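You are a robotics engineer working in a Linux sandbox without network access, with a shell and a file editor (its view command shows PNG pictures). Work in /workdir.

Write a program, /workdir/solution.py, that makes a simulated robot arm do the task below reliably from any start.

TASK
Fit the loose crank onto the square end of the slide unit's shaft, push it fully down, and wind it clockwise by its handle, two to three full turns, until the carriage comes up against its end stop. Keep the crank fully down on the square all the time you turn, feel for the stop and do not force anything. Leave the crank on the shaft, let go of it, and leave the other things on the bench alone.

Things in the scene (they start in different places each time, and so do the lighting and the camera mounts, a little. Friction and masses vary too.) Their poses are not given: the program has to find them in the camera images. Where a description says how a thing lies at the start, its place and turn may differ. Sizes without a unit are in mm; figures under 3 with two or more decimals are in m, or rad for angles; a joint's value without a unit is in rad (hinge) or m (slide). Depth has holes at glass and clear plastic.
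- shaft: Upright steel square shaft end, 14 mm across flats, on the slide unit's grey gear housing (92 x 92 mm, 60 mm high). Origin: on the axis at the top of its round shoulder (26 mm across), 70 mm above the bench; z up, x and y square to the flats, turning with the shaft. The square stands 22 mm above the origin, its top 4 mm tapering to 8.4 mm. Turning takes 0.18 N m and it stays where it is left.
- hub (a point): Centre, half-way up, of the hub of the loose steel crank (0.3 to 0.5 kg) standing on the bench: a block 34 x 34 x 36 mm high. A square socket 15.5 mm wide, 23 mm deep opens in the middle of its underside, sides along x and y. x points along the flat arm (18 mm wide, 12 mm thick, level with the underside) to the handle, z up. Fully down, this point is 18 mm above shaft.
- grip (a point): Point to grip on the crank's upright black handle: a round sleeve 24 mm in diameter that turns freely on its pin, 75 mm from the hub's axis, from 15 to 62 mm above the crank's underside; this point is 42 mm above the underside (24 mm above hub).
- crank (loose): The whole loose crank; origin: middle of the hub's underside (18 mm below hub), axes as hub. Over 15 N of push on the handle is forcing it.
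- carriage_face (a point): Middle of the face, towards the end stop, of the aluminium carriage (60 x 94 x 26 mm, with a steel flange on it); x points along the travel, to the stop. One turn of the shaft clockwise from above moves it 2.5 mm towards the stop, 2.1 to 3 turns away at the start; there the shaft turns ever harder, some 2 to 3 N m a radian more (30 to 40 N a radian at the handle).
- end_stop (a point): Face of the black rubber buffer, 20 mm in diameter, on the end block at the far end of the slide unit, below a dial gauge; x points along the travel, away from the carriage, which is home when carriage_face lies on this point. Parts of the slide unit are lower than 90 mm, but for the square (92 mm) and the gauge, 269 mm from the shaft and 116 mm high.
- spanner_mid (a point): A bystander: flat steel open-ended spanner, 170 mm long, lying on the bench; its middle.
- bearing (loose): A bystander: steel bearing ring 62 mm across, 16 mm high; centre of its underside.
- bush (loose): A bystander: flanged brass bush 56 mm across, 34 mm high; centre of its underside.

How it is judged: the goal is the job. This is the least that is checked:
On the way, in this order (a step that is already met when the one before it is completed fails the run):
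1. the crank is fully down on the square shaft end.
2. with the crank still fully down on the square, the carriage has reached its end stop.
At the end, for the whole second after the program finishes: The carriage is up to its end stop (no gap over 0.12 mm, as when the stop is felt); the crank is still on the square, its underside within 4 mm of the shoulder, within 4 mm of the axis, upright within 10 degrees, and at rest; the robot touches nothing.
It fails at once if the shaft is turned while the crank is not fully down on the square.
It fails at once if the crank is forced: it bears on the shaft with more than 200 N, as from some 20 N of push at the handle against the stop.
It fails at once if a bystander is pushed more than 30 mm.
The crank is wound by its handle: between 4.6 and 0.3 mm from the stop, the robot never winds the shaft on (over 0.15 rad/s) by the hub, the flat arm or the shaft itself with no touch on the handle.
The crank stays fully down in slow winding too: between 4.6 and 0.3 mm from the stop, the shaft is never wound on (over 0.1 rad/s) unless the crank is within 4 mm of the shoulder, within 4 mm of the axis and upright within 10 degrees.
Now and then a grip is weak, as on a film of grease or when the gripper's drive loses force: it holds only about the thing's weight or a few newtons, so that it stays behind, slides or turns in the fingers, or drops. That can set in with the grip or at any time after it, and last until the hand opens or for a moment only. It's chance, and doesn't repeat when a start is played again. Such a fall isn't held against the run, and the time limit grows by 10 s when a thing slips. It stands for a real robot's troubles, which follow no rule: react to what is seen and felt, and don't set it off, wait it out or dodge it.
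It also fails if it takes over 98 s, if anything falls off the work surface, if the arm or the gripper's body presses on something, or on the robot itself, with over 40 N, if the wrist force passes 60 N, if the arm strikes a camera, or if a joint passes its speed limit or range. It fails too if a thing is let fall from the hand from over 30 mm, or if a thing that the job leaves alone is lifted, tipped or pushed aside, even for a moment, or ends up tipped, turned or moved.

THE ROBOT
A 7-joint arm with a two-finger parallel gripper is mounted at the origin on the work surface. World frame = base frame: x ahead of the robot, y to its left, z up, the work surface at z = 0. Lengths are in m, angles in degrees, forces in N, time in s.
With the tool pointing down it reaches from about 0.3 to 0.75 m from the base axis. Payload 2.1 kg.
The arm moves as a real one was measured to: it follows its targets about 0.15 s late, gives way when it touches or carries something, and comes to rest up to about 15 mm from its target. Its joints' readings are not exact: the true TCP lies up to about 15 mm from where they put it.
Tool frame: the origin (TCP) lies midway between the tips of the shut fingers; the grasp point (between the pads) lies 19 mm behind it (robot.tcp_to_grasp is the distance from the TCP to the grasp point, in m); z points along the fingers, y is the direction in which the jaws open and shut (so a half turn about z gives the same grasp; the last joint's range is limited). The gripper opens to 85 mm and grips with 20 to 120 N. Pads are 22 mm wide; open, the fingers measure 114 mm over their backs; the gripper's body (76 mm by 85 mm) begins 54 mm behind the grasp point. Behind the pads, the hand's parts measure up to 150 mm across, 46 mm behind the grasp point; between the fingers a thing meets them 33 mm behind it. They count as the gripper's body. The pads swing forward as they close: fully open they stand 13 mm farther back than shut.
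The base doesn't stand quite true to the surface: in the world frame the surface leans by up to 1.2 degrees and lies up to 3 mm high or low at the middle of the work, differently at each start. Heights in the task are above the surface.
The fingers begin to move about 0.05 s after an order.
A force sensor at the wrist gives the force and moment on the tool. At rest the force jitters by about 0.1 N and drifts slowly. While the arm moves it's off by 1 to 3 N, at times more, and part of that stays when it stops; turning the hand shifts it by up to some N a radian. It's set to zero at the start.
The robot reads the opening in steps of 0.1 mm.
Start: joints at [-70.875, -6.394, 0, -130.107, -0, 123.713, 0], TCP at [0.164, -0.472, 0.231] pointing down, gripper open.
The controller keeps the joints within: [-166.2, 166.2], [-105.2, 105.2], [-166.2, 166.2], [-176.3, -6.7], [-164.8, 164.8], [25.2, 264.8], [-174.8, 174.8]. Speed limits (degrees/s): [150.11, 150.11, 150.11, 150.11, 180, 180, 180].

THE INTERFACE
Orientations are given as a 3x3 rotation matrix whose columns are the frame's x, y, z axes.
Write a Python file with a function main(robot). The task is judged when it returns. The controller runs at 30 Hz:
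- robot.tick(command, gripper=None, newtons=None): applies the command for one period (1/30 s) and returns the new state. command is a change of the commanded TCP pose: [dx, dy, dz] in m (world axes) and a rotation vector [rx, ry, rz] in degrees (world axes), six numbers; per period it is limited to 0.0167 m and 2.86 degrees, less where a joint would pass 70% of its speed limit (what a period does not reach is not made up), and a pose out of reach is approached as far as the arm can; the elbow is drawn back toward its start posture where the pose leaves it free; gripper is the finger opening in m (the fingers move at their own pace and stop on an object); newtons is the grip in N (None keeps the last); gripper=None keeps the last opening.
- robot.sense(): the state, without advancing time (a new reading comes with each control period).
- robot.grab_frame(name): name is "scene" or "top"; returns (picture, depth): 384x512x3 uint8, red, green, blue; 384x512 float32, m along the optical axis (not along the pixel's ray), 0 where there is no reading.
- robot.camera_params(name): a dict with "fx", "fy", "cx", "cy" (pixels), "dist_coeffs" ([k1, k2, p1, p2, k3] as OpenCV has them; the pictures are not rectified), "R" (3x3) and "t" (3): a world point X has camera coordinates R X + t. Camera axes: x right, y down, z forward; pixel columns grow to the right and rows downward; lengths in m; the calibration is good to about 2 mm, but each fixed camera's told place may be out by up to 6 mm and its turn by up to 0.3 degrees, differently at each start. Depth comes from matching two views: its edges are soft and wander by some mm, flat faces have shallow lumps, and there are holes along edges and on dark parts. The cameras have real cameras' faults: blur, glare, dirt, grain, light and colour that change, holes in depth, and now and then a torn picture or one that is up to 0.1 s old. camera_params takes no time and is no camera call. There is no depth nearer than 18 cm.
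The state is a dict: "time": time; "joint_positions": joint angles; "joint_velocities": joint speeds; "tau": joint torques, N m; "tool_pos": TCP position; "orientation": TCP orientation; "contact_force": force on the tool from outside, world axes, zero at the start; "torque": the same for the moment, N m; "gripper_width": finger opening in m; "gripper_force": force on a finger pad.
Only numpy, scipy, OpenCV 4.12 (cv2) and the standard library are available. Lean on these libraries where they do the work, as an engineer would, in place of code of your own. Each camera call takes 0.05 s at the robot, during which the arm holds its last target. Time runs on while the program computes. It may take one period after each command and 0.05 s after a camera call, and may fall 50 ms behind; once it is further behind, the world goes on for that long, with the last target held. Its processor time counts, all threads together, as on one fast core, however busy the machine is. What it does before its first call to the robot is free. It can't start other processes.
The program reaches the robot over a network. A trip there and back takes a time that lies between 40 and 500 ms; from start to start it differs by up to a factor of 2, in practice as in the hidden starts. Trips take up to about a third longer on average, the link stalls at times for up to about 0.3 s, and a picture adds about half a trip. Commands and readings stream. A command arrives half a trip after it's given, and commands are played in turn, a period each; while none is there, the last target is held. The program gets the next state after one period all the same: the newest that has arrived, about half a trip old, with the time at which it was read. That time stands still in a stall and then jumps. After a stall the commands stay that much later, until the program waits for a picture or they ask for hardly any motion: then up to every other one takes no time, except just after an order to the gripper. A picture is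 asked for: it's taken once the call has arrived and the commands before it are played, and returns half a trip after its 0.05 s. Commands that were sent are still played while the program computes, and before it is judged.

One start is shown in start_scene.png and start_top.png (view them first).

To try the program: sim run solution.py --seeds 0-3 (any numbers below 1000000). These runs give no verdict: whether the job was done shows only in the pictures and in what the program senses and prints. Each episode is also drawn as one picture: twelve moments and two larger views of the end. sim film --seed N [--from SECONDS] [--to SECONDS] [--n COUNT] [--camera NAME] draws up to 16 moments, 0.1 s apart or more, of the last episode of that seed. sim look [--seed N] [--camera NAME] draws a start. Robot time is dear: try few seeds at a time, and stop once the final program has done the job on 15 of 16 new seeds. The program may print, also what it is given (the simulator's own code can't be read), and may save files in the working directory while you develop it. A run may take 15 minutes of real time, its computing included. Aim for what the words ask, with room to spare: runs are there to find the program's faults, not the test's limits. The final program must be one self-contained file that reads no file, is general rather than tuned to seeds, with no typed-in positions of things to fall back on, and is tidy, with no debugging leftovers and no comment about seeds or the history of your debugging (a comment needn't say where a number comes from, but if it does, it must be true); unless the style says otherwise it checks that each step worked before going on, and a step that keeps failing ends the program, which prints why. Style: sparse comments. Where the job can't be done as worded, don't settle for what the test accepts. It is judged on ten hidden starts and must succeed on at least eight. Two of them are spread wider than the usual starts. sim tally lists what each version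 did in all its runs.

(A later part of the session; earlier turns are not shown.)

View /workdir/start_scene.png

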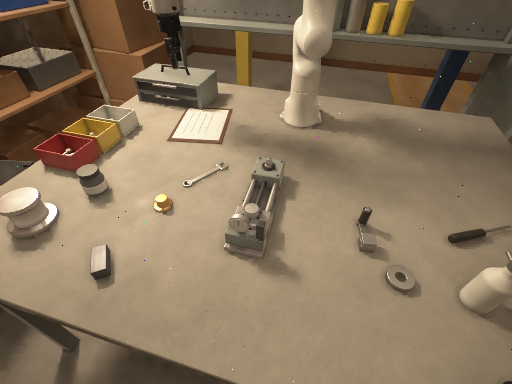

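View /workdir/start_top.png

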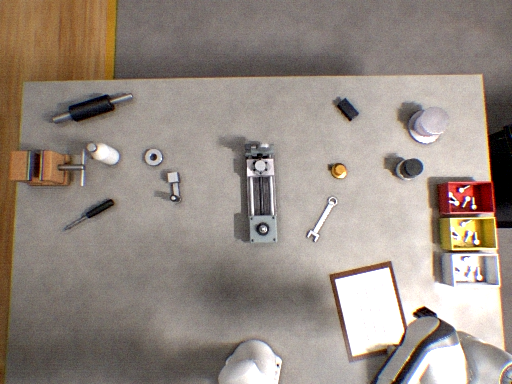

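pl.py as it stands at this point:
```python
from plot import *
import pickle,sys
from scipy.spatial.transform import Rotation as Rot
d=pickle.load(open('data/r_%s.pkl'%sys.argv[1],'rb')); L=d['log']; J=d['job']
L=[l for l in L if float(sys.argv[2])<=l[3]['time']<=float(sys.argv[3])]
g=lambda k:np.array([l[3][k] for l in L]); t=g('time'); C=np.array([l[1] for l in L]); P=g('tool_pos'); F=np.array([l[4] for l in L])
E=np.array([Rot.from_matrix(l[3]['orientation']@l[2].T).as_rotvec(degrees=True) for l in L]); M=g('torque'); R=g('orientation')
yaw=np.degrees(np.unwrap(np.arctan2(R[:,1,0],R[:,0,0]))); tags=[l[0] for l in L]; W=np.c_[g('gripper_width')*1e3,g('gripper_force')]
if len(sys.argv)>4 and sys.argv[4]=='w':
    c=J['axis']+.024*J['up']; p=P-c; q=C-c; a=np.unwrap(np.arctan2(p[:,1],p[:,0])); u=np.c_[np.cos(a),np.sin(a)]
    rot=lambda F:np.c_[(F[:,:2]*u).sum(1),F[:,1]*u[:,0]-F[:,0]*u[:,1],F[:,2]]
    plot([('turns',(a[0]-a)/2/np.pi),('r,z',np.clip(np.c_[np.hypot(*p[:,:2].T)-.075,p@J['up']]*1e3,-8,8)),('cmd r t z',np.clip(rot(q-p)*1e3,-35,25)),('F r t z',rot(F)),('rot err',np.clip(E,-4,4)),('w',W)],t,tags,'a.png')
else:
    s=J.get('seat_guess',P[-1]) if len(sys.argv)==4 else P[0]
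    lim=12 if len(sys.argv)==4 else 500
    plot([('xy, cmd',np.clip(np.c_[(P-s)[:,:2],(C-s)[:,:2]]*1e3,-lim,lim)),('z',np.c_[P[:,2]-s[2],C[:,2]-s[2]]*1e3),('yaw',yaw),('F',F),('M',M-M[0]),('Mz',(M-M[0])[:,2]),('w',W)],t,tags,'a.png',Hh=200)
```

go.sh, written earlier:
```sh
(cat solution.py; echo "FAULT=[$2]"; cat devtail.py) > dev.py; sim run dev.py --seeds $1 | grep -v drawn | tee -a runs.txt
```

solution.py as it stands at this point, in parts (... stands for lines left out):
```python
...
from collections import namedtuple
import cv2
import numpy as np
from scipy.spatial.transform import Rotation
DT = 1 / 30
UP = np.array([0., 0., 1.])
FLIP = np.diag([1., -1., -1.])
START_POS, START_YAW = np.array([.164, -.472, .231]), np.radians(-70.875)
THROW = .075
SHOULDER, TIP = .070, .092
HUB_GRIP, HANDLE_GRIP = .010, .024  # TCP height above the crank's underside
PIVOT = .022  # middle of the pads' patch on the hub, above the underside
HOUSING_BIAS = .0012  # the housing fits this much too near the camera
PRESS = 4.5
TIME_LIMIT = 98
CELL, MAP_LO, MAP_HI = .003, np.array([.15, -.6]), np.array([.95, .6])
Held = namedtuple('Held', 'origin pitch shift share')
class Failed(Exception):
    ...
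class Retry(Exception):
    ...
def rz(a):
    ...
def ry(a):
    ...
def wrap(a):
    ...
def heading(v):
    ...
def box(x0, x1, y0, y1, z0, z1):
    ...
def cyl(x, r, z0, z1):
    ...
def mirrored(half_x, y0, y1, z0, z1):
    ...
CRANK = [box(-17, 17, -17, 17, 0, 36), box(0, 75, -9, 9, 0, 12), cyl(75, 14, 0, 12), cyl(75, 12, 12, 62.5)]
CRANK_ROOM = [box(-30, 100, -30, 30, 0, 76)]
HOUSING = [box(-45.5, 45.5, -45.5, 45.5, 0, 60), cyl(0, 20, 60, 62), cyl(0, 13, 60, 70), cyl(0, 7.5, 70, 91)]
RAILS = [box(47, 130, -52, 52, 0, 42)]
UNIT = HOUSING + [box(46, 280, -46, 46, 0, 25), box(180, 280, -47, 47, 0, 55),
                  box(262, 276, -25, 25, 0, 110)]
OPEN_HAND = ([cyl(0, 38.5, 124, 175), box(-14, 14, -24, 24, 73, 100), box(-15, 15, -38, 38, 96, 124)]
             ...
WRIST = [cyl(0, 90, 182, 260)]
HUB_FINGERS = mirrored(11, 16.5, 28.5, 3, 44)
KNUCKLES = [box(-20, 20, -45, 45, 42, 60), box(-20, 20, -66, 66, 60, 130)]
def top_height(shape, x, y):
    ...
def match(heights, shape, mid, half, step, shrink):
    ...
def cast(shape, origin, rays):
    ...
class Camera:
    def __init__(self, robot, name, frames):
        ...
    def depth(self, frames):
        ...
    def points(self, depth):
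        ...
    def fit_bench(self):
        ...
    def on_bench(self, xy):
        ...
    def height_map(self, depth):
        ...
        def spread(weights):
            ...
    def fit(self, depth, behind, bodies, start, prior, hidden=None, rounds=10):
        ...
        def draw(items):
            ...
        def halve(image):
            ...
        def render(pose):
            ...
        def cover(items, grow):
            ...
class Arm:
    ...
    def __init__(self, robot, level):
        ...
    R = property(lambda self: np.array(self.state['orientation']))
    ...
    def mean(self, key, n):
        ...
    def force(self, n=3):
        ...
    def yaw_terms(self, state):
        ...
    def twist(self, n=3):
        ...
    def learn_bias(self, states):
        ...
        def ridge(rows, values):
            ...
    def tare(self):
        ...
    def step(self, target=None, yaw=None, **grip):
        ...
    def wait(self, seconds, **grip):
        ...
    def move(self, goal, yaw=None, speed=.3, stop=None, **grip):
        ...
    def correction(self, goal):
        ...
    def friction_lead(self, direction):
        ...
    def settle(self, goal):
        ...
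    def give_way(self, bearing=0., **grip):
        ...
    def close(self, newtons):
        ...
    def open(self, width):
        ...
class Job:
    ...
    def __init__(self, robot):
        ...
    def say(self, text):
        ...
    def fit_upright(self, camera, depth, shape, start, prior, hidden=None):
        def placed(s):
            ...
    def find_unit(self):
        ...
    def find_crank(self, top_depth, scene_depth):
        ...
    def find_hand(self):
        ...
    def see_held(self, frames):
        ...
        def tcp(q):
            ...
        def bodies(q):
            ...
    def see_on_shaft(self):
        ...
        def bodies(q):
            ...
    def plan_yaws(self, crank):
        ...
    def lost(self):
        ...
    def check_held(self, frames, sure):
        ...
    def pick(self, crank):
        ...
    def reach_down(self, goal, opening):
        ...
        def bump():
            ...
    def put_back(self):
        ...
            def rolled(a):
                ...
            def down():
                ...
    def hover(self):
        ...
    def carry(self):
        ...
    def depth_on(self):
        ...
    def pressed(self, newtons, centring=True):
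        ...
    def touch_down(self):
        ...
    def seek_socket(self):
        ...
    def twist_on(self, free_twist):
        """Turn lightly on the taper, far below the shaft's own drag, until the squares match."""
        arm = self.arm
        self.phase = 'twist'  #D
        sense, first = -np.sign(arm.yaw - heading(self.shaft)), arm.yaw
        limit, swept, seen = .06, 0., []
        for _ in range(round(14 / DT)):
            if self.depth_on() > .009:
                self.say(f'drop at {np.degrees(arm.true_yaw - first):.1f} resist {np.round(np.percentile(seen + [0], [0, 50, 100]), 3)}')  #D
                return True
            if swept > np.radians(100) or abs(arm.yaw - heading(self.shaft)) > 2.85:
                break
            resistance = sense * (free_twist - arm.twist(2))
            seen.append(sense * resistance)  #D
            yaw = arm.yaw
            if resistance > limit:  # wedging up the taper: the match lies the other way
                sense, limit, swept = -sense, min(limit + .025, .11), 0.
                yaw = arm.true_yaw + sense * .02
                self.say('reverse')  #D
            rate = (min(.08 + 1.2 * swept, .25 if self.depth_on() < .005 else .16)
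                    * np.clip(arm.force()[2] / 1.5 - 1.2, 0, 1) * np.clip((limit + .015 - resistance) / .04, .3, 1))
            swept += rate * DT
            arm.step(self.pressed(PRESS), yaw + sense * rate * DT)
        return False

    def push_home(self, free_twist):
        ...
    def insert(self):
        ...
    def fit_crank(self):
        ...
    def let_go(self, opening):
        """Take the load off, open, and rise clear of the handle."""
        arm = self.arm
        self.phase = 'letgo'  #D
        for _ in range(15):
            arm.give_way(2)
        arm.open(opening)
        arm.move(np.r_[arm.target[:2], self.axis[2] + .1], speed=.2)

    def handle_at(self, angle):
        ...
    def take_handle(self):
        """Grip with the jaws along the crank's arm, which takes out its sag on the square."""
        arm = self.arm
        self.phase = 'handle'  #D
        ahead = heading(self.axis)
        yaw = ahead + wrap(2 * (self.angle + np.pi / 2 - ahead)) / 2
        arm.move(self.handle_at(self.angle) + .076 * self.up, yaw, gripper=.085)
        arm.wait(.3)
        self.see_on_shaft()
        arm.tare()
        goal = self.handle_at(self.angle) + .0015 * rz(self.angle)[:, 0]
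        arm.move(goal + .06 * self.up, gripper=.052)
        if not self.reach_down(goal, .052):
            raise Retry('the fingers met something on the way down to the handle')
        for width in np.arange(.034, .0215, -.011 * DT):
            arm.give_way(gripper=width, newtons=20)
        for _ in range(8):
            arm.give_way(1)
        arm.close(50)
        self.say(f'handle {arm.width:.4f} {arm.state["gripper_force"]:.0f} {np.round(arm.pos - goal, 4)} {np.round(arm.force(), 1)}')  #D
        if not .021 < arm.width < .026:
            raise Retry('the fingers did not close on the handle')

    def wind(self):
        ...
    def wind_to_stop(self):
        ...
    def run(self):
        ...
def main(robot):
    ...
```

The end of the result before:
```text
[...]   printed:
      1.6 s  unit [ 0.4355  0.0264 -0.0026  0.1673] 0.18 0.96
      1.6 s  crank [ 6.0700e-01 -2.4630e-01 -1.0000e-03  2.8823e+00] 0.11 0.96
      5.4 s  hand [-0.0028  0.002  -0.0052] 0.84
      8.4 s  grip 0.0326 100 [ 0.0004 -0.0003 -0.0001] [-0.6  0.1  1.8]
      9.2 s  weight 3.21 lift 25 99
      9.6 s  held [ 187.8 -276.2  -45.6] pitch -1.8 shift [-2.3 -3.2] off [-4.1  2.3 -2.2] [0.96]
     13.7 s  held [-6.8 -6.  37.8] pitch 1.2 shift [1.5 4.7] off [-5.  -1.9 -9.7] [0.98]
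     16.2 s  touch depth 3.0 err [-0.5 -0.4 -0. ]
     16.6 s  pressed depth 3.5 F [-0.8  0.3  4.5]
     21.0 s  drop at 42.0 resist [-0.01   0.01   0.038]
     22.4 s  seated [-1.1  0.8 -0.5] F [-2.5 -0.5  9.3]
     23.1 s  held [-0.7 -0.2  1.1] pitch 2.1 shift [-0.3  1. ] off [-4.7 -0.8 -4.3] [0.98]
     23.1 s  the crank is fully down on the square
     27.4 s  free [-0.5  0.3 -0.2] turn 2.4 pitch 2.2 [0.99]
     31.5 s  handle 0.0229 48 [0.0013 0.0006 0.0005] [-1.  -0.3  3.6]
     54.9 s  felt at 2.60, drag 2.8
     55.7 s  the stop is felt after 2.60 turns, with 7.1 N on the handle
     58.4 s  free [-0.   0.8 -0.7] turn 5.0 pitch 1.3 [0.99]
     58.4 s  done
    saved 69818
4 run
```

```bash
cd /workdir; python3 pl.py 52572 14.8 22; cp a.png b.png; python3 pl.py 69818 28 58 w
```

View /workdir/b.png

View /workdir/a.png

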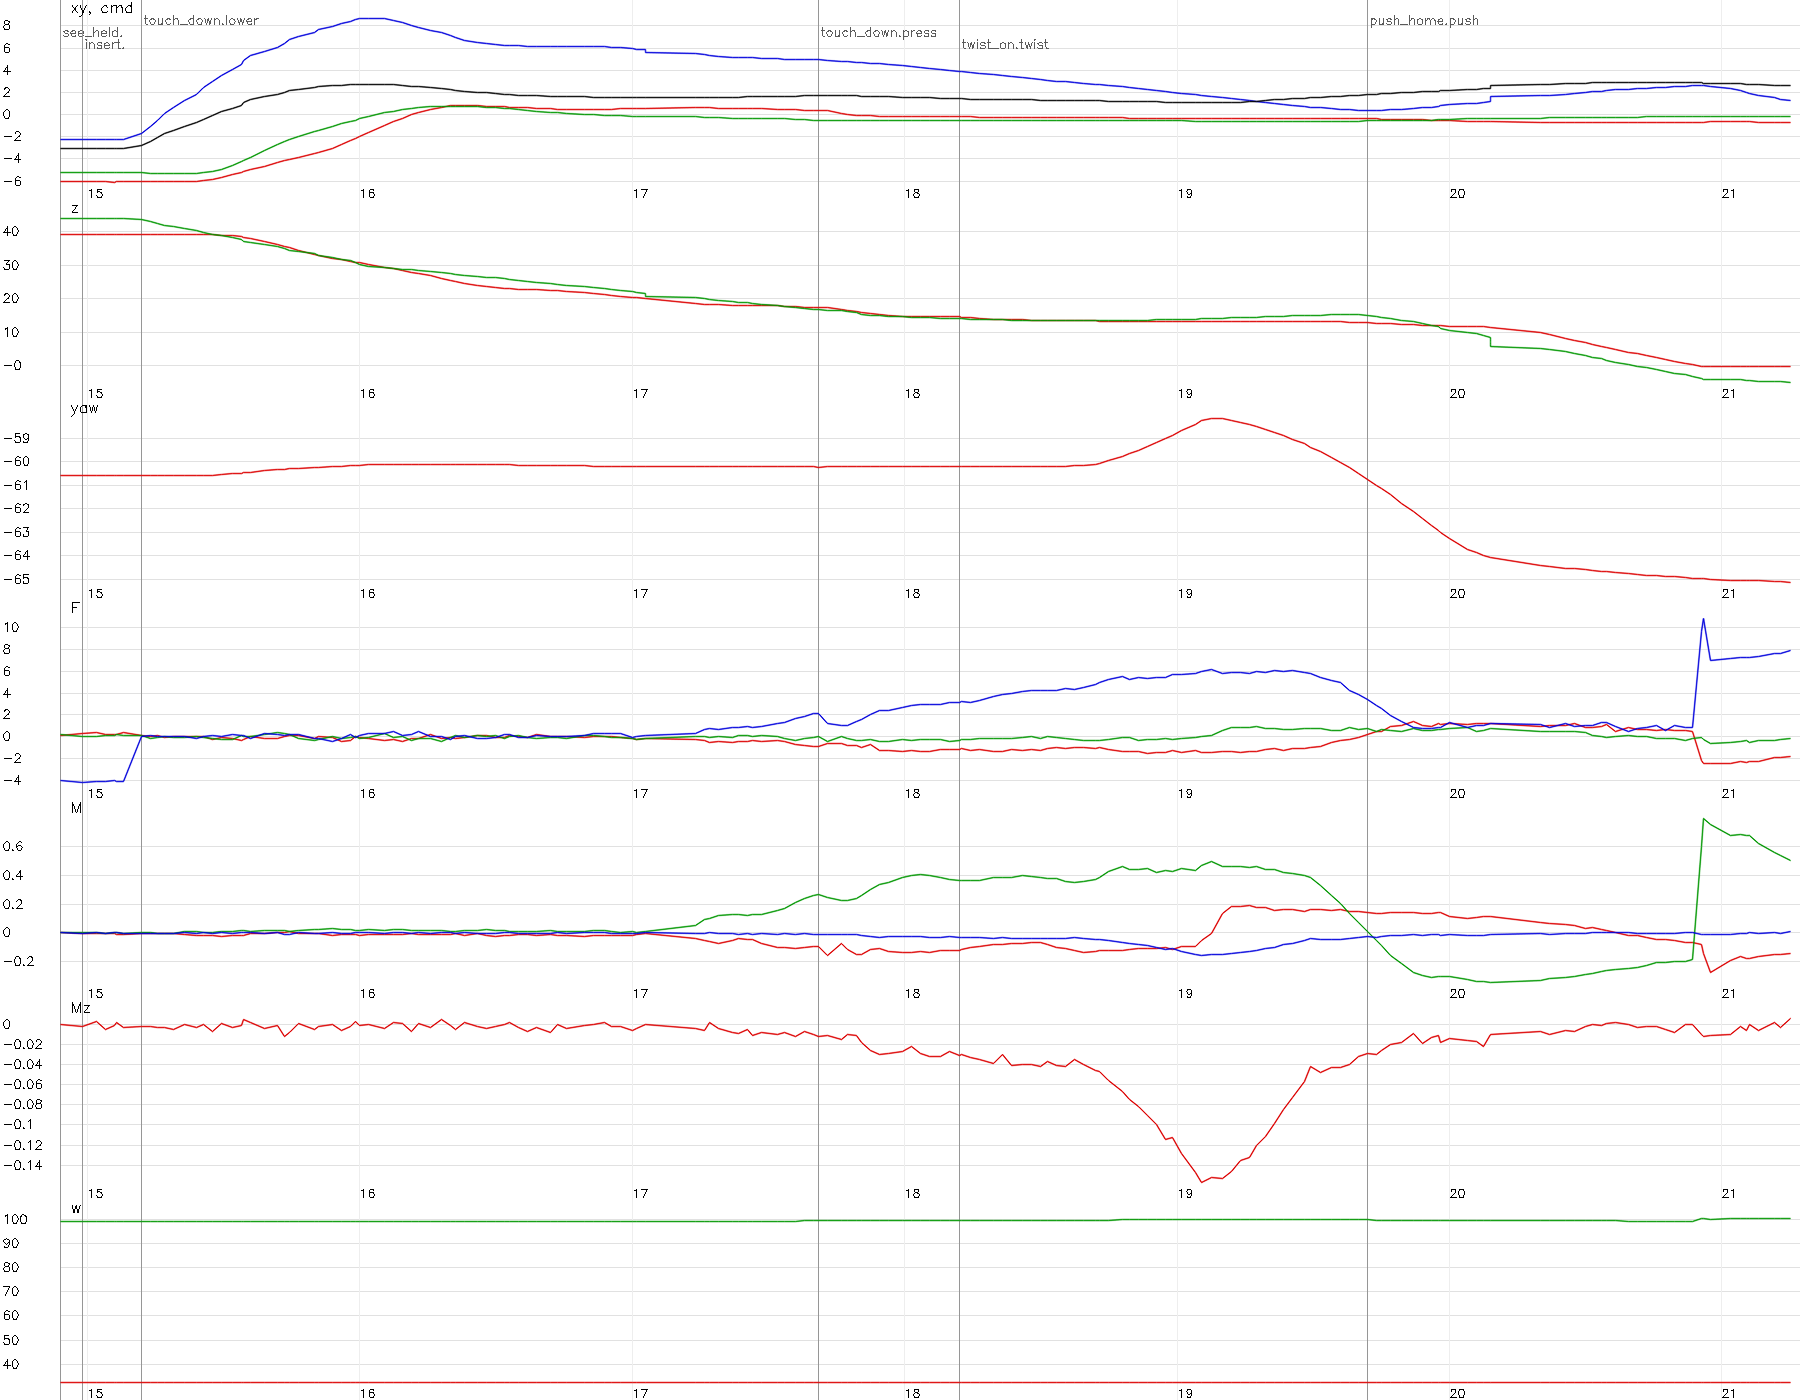

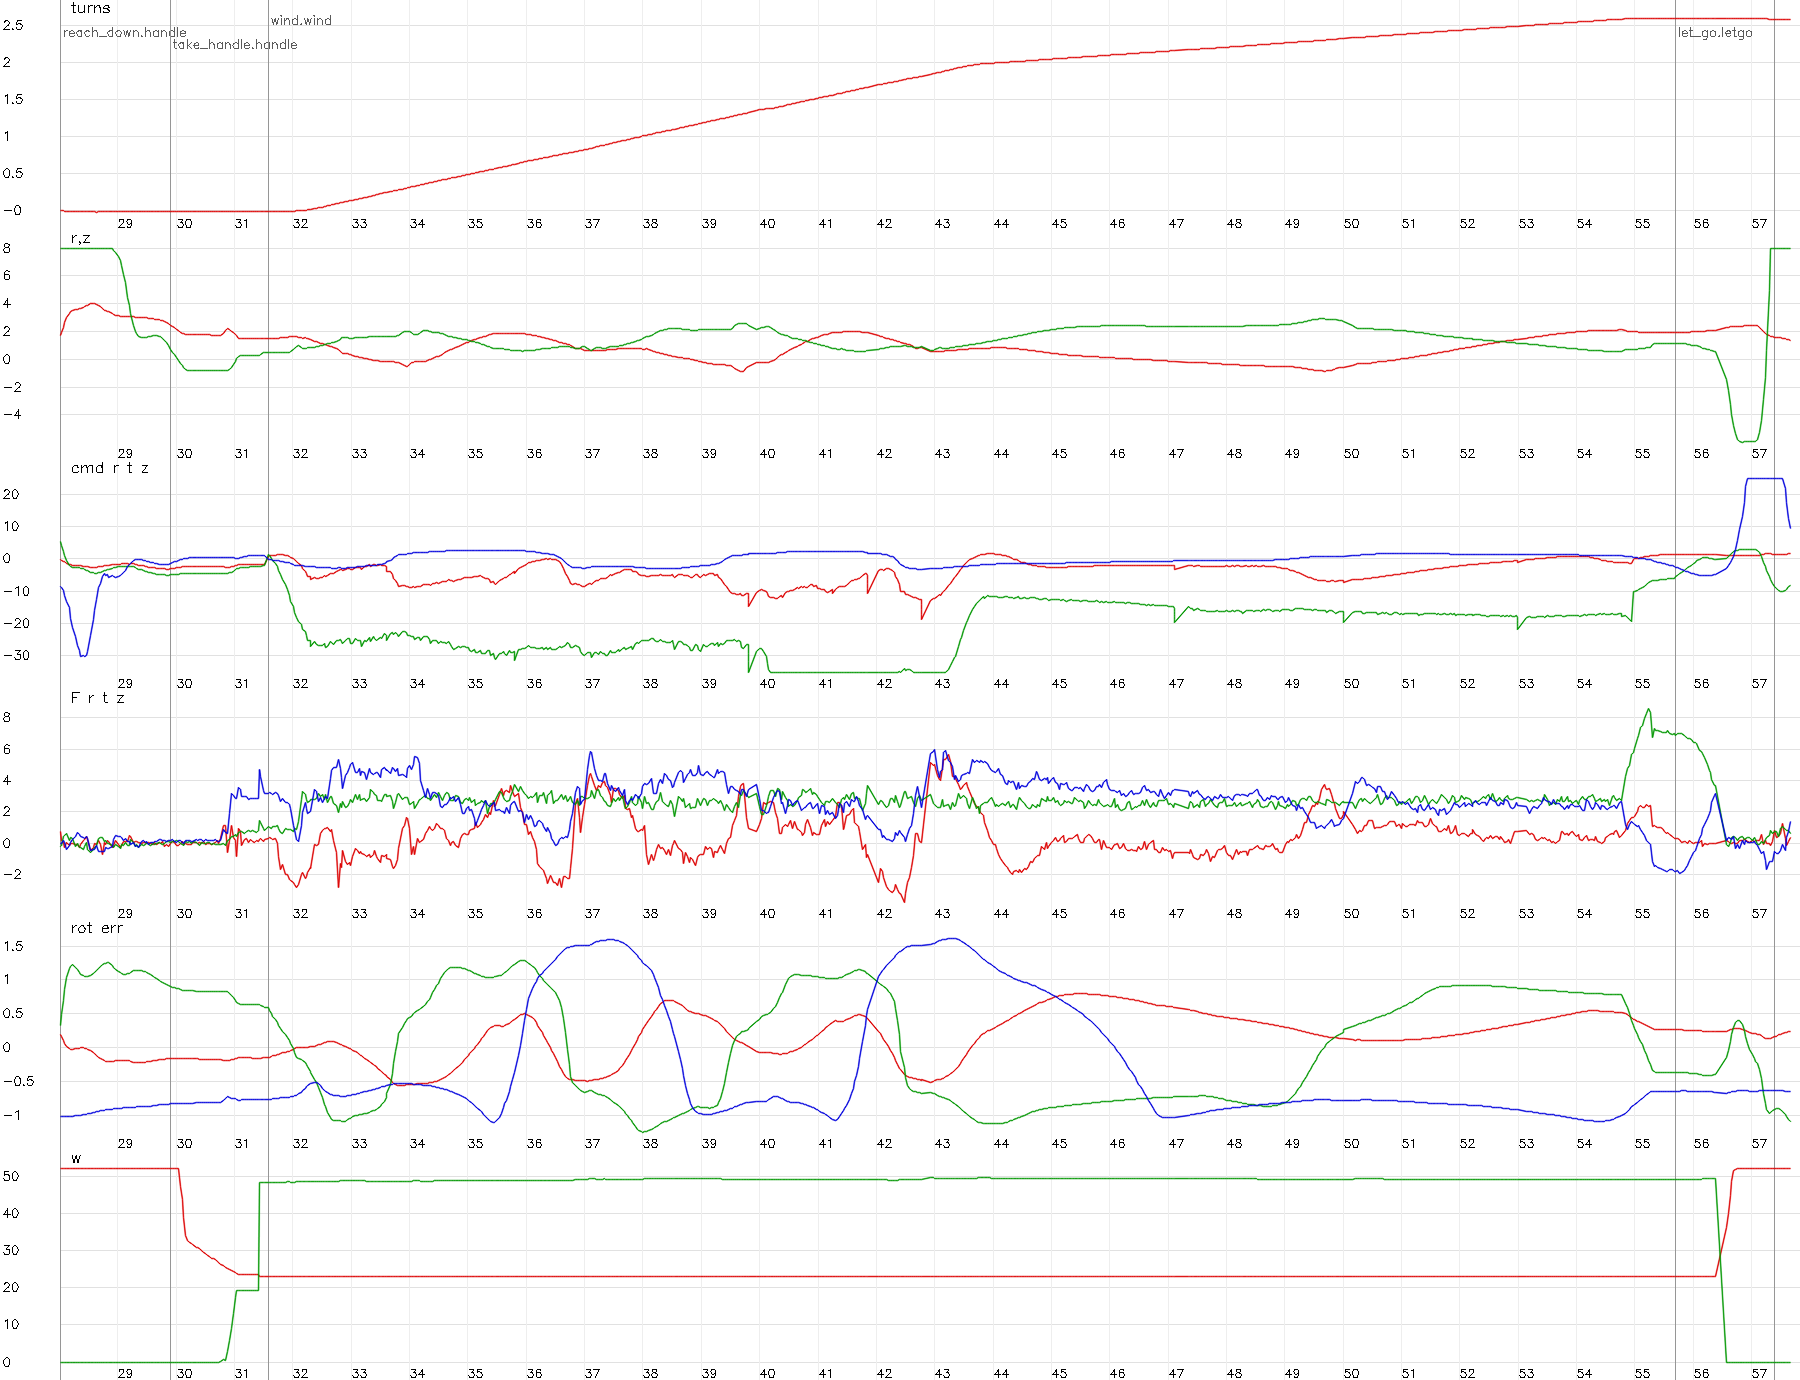

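```bash
cd /workdir; python3 - <<'E'
s=open('solution.py').read()
def rep(a,b):
    global s
    assert s.count(a)==1,(s.count(a),a); s=s.replace(a,b)
rep("""        sense, first = -np.sign(arm.yaw - heading(self.shaft)), arm.yaw
""","""        first = arm.yaw  #D
        urge = arm.twist(4) - free_twist  # near the match, the taper itself turns the crank towards it
        sense = np.sign(urge if abs(urge) > .017 else heading(self.shaft) - arm.yaw)
        self.say(f'urge {urge:.3f}')  #D
""")
rep("""            if swept > np.radians(100) or abs(arm.yaw - heading(self.shaft)) > 2.85:
""","""            if swept > np.radians(100):
""")
rep("""            if resistance > limit:  # wedging up the taper: the match lies the other way
""","""            if resistance > limit or sense * (yaw - heading(self.shaft)) > 2.8:  # wedging, or the wrist's limit
""")
rep("min(.08 + 1.2 * swept,","min(.06 + 1.2 * swept,")
rep("""            arm.give_way(2)
        arm.open(opening)
""","""            arm.give_way(1)
        arm.step(np.r_[arm.target[:2], max(arm.target[2], arm.pos[2])])
        arm.open(opening)
""")
open('solution.py','w').write(s)
E
sh go.sh 7 "('hub',3.0,99,.0339)"; sh go.sh 8 "('hub',9.5,99,.0339)"; ls -t pics | head -3
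```

```text
seed 7: ran (84.06 s, 1.49 s of it while the program computed)
  peaks (forces smoothed over 0.04 s; joint_speed as a share of its limit): {'wrist_N': 14.61, 'joint_speed': 0.52}
  printed:
      1.6 s  unit [ 4.976e-01 -3.200e-02  3.100e-03  6.127e+00] 0.17 0.97
      1.6 s  crank [4.0480e-01 2.9630e-01 1.5000e-03 4.3903e+00] 0.11 0.98
      6.1 s  hand [-0.0088  0.0035  0.0008] 0.94
      9.2 s  grip 0.0325 101 [ 0.0008 -0.0009 -0.0004] [-1.4 -1.   2.8]
     10.0 s  weight 3.35 lift 24 99
     10.4 s  held [-86.7 340.9 -40.9] pitch 0.7 shift [-3.4  5.4] off [-10.2   1.8  -4.5] [0.99]
    FAULT on 12.0417
     14.5 s  held [-9.3 40.7 78.9] pitch 79.8 shift [-13.9   5.8] off [-8.5  7.1  0.3] [0.4  0.38 0.47 0.69 0.97 0.37 0.33]
     14.5 s  the crank has moved in the fingers
     24.9 s  crank [ 6.182e-01  6.200e-02 -7.000e-04  5.369e+00] 0.23 0.91
     30.5 s  hand [-0.0106  0.0057 -0.0015] 0.81
     33.7 s  grip 0.0325 100 [ 0.0012  0.0004 -0.0003] [-1.3  0.4  1.9]
     34.5 s  weight 3.47 lift 24 99
     34.9 s  held [128.  102.8 -41.1] pitch 1.1 shift [ 2.  -2.1] off [-11.5   7.5   2.9] [0.93 0.93 0.7  0.45 0.93 0.93 0.93]
     38.5 s  held [-5.4 -0.4 38.3] pitch 0.2 shift [ 0.9 -6.1] off [-10.3   8.3   6.1] [0.96]
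     41.0 s  touch depth 2.8 err [-0.9 -0.2 -0. ]
     41.5 s  pressed depth 3.2 F [-0.4  0.2  4.3]
     41.5 s  urge -0.003
     45.7 s  drop at -38.1 resist [-0.017 -0.005  0.014]
     47.0 s  seated [ 0.5  1.  -0.2] F [-2.3 -0.5  8. ]
     47.8 s  held [ 1.   0.3 -0. ] pitch -0.6 shift [-1.9 -1.2] off [-9.5  5.3  1.4] [0.98]
     47.8 s  the crank is fully down on the square
     52.0 s  free [0.4 0.9 1. ] turn 0.2 pitch 2.5 [0.98]
     56.2 s  handle 0.0229 48 [ 0.0007 -0.0017  0.0008] [-1.1 -0.   3.1]
     79.5 s  felt at 2.58, drag 2.9
     80.2 s  the stop is felt after 2.58 turns, with 5.7 N on the handle
     82.6 s  free [ 0.3 -1.3  1. ] turn 6.5 pitch 2.4 [0.99]
     82.6 s  done
    saved 37011
1 run
seed 8: ran (43.53 s, 1.32 s of it while the program computed)
  peaks (forces smoothed over 0.04 s; joint_speed as a share of its limit): {'wrist_N': 6.9, 'joint_speed': 0.57}
  printed:
      1.4 s  unit [ 0.4357  0.0264 -0.0027  0.1596] 0.18 0.97
      1.4 s  crank [ 6.0700e-01 -2.4630e-01 -1.0000e-03  2.8823e+00] 0.11 0.96
      5.2 s  hand [-0.0029  0.0016 -0.0057] 0.81
      8.2 s  grip 0.0325 100 [ 0.0004 -0.0003 -0.    ] [-0.6  0.2  3.6]
      9.0 s  weight 3.63 lift 25 99
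      9.4 s  held [ 187.6 -276.4  -46. ] pitch -2.1 shift [-1.8  0.9] off [-3.8  1.5 -7.5] [0.98]
     13.4 s  held [-7.1 -5.5 37.3] pitch 1.6 shift [1.2 5.8] off [ -5.3  -1.3 -11.8] [0.97]
     15.8 s  touch depth 2.9 err [-0.3 -0.3 -0. ]
     16.3 s  pressed depth 3.4 F [-1.   0.1  4.6]
     16.3 s  urge 0.008
    FAULT on 17.5583
     21.0 s  drop at 40.6 resist [-0.012  0.005  0.029]
     24.3 s  seated [-2.9  2.9  3. ] F [-0.3 -0.2  8.6]
     25.0 s  held [-0.8 -0.5  4.1] pitch 8.6 shift [-0.3  0.8] off [-4.9 -1.1 -5.7] [0.99]
     25.0 s  the crank did not go fully down; lifting it off
     28.8 s  held [ -6.7 -19.9  41.1] pitch 85.1 shift [  5.9 -17.4] off [-5.9 -2.  -7.6] [0.48 0.48 0.5  0.51 0.76 0.54 0.48]
     30.0 s  held [ -7.7 -20.1  36.5] pitch 82.7 shift [  5.2 -20. ] off [-6.6 -1.5 -8.6] [0.47 0.49 0.49 0.52 0.79 0.55 0.51]
     30.0 s  the crank is not to be seen in the fingers
     40.8 s  crank [ 0.4821  0.519  -0.0204  5.0671] 0.42 0.57
    Stopped: no crank is to be seen standing on the bench
    saved 69818
1 run
film_22_8.png
film_21_7.png
film_20_8.png
```

```bash
cd /workdir; sim film --seed 7 --from 12 --to 23 --n 16; sim film --seed 8 --from 17 --to 38 --n 16;  python3 pl.py 37011 11 23 x; cp a.png b.png; python3 pl.py 69818 16 30
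```

View /workdir/b.png

View /workdir/a.png

```text
picture: /workdir/pics/part_0_7.png
picture: /workdir/pics/part_1_8.png
```

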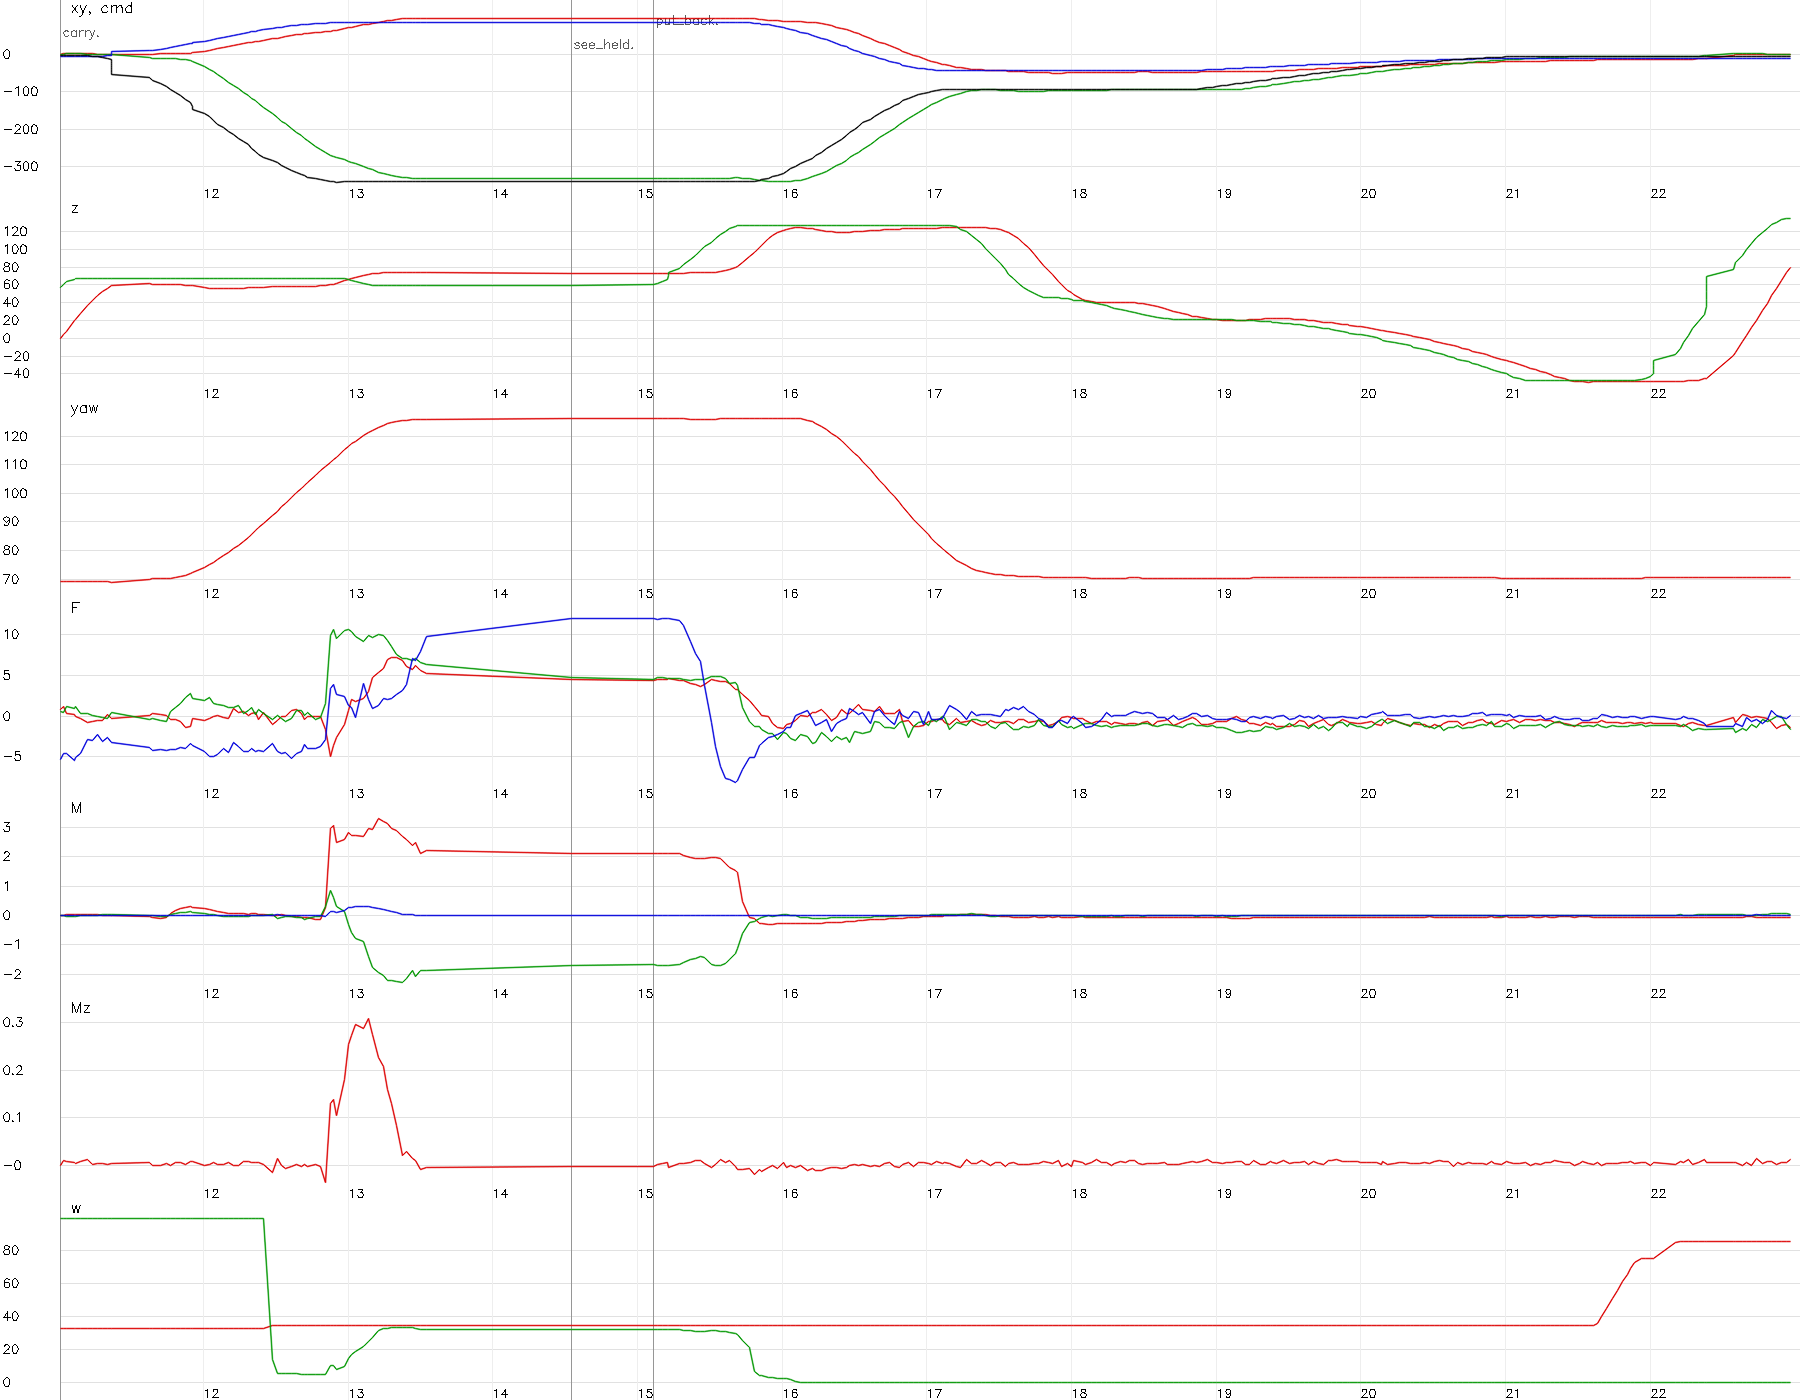

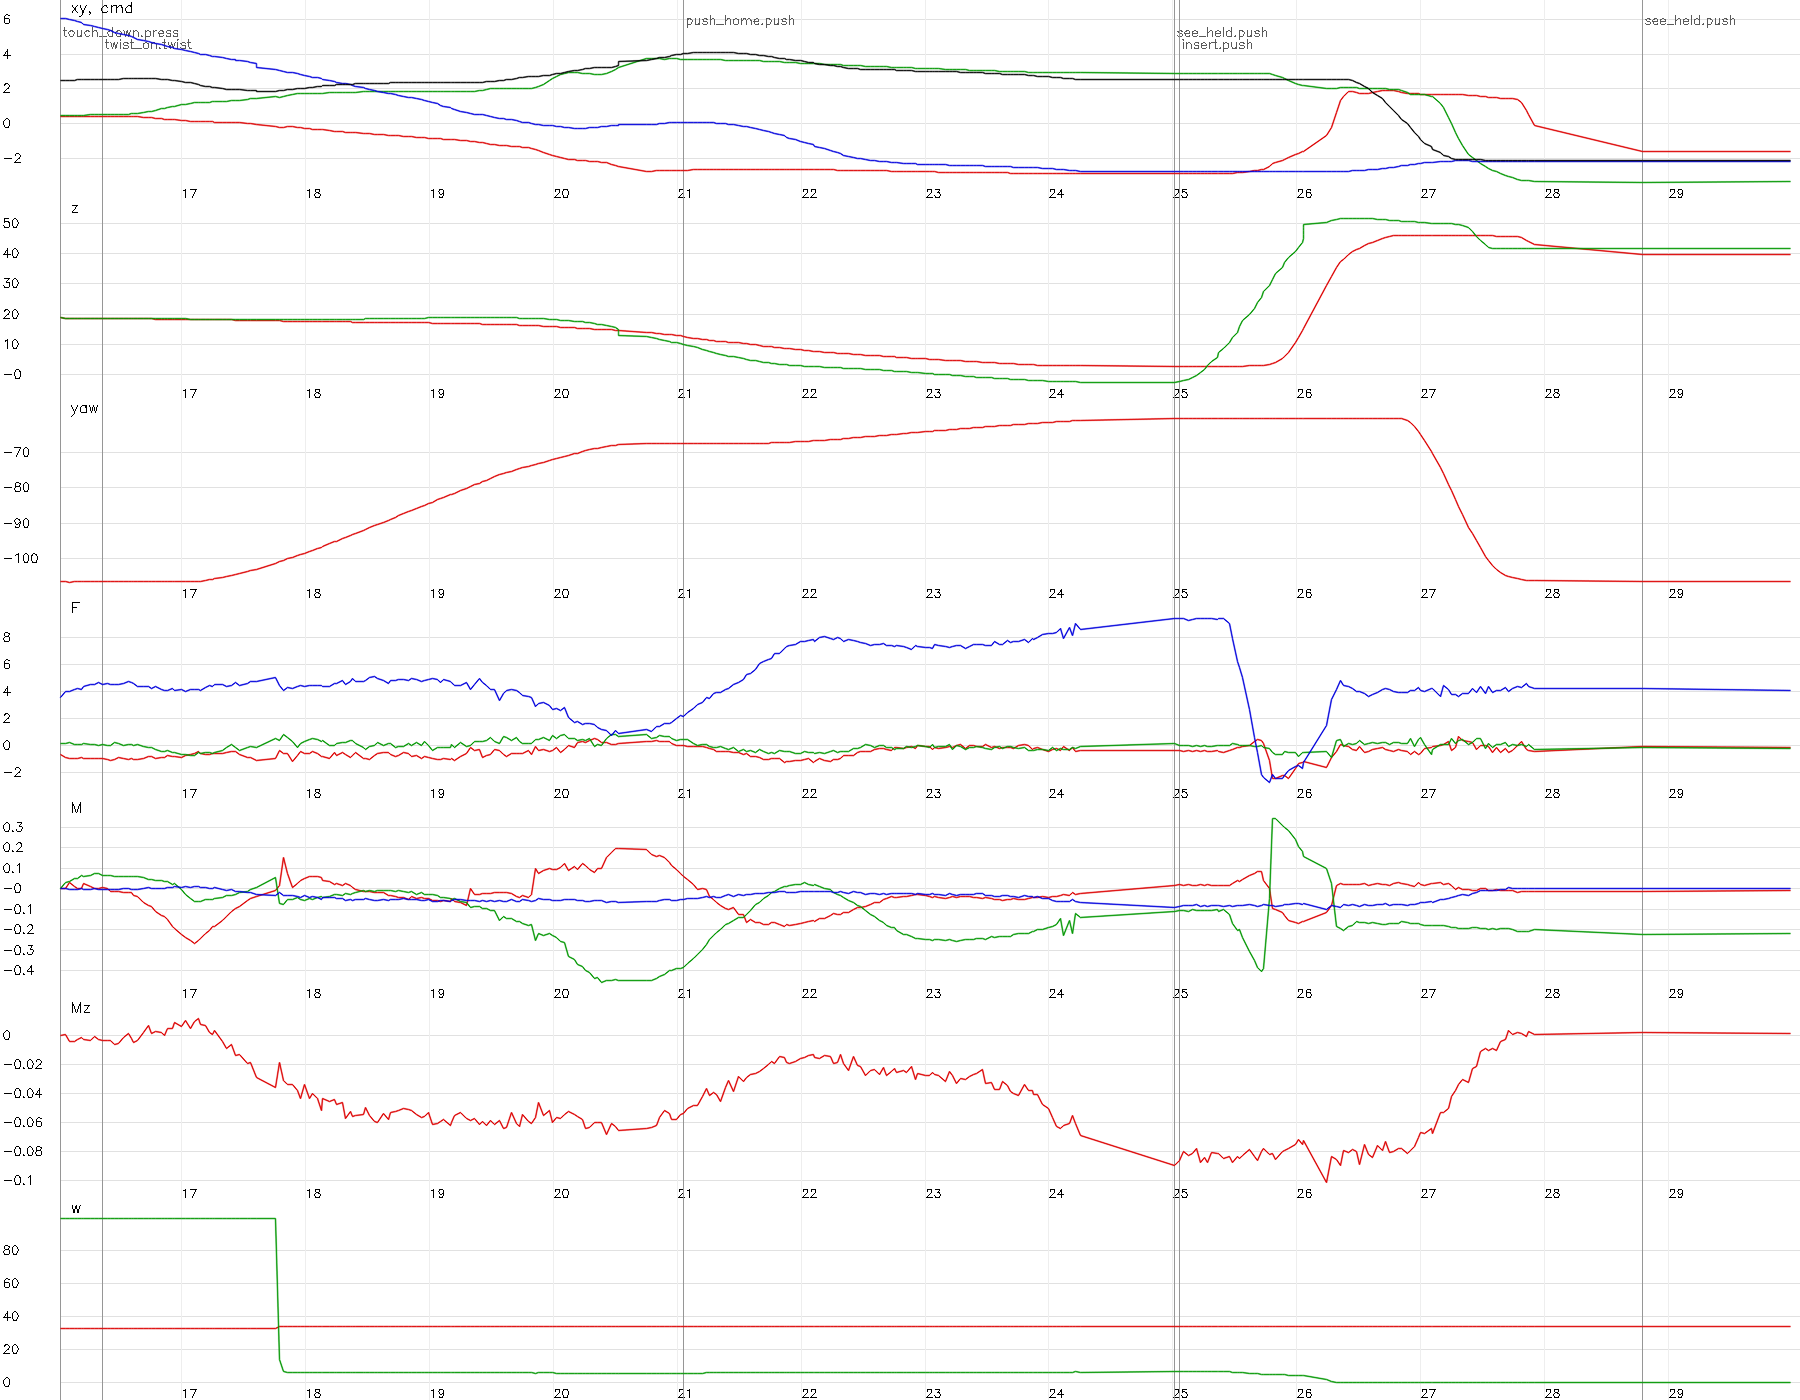

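View /workdir/pics/part_0_7.png

View /workdir/pics/part_1_8.png

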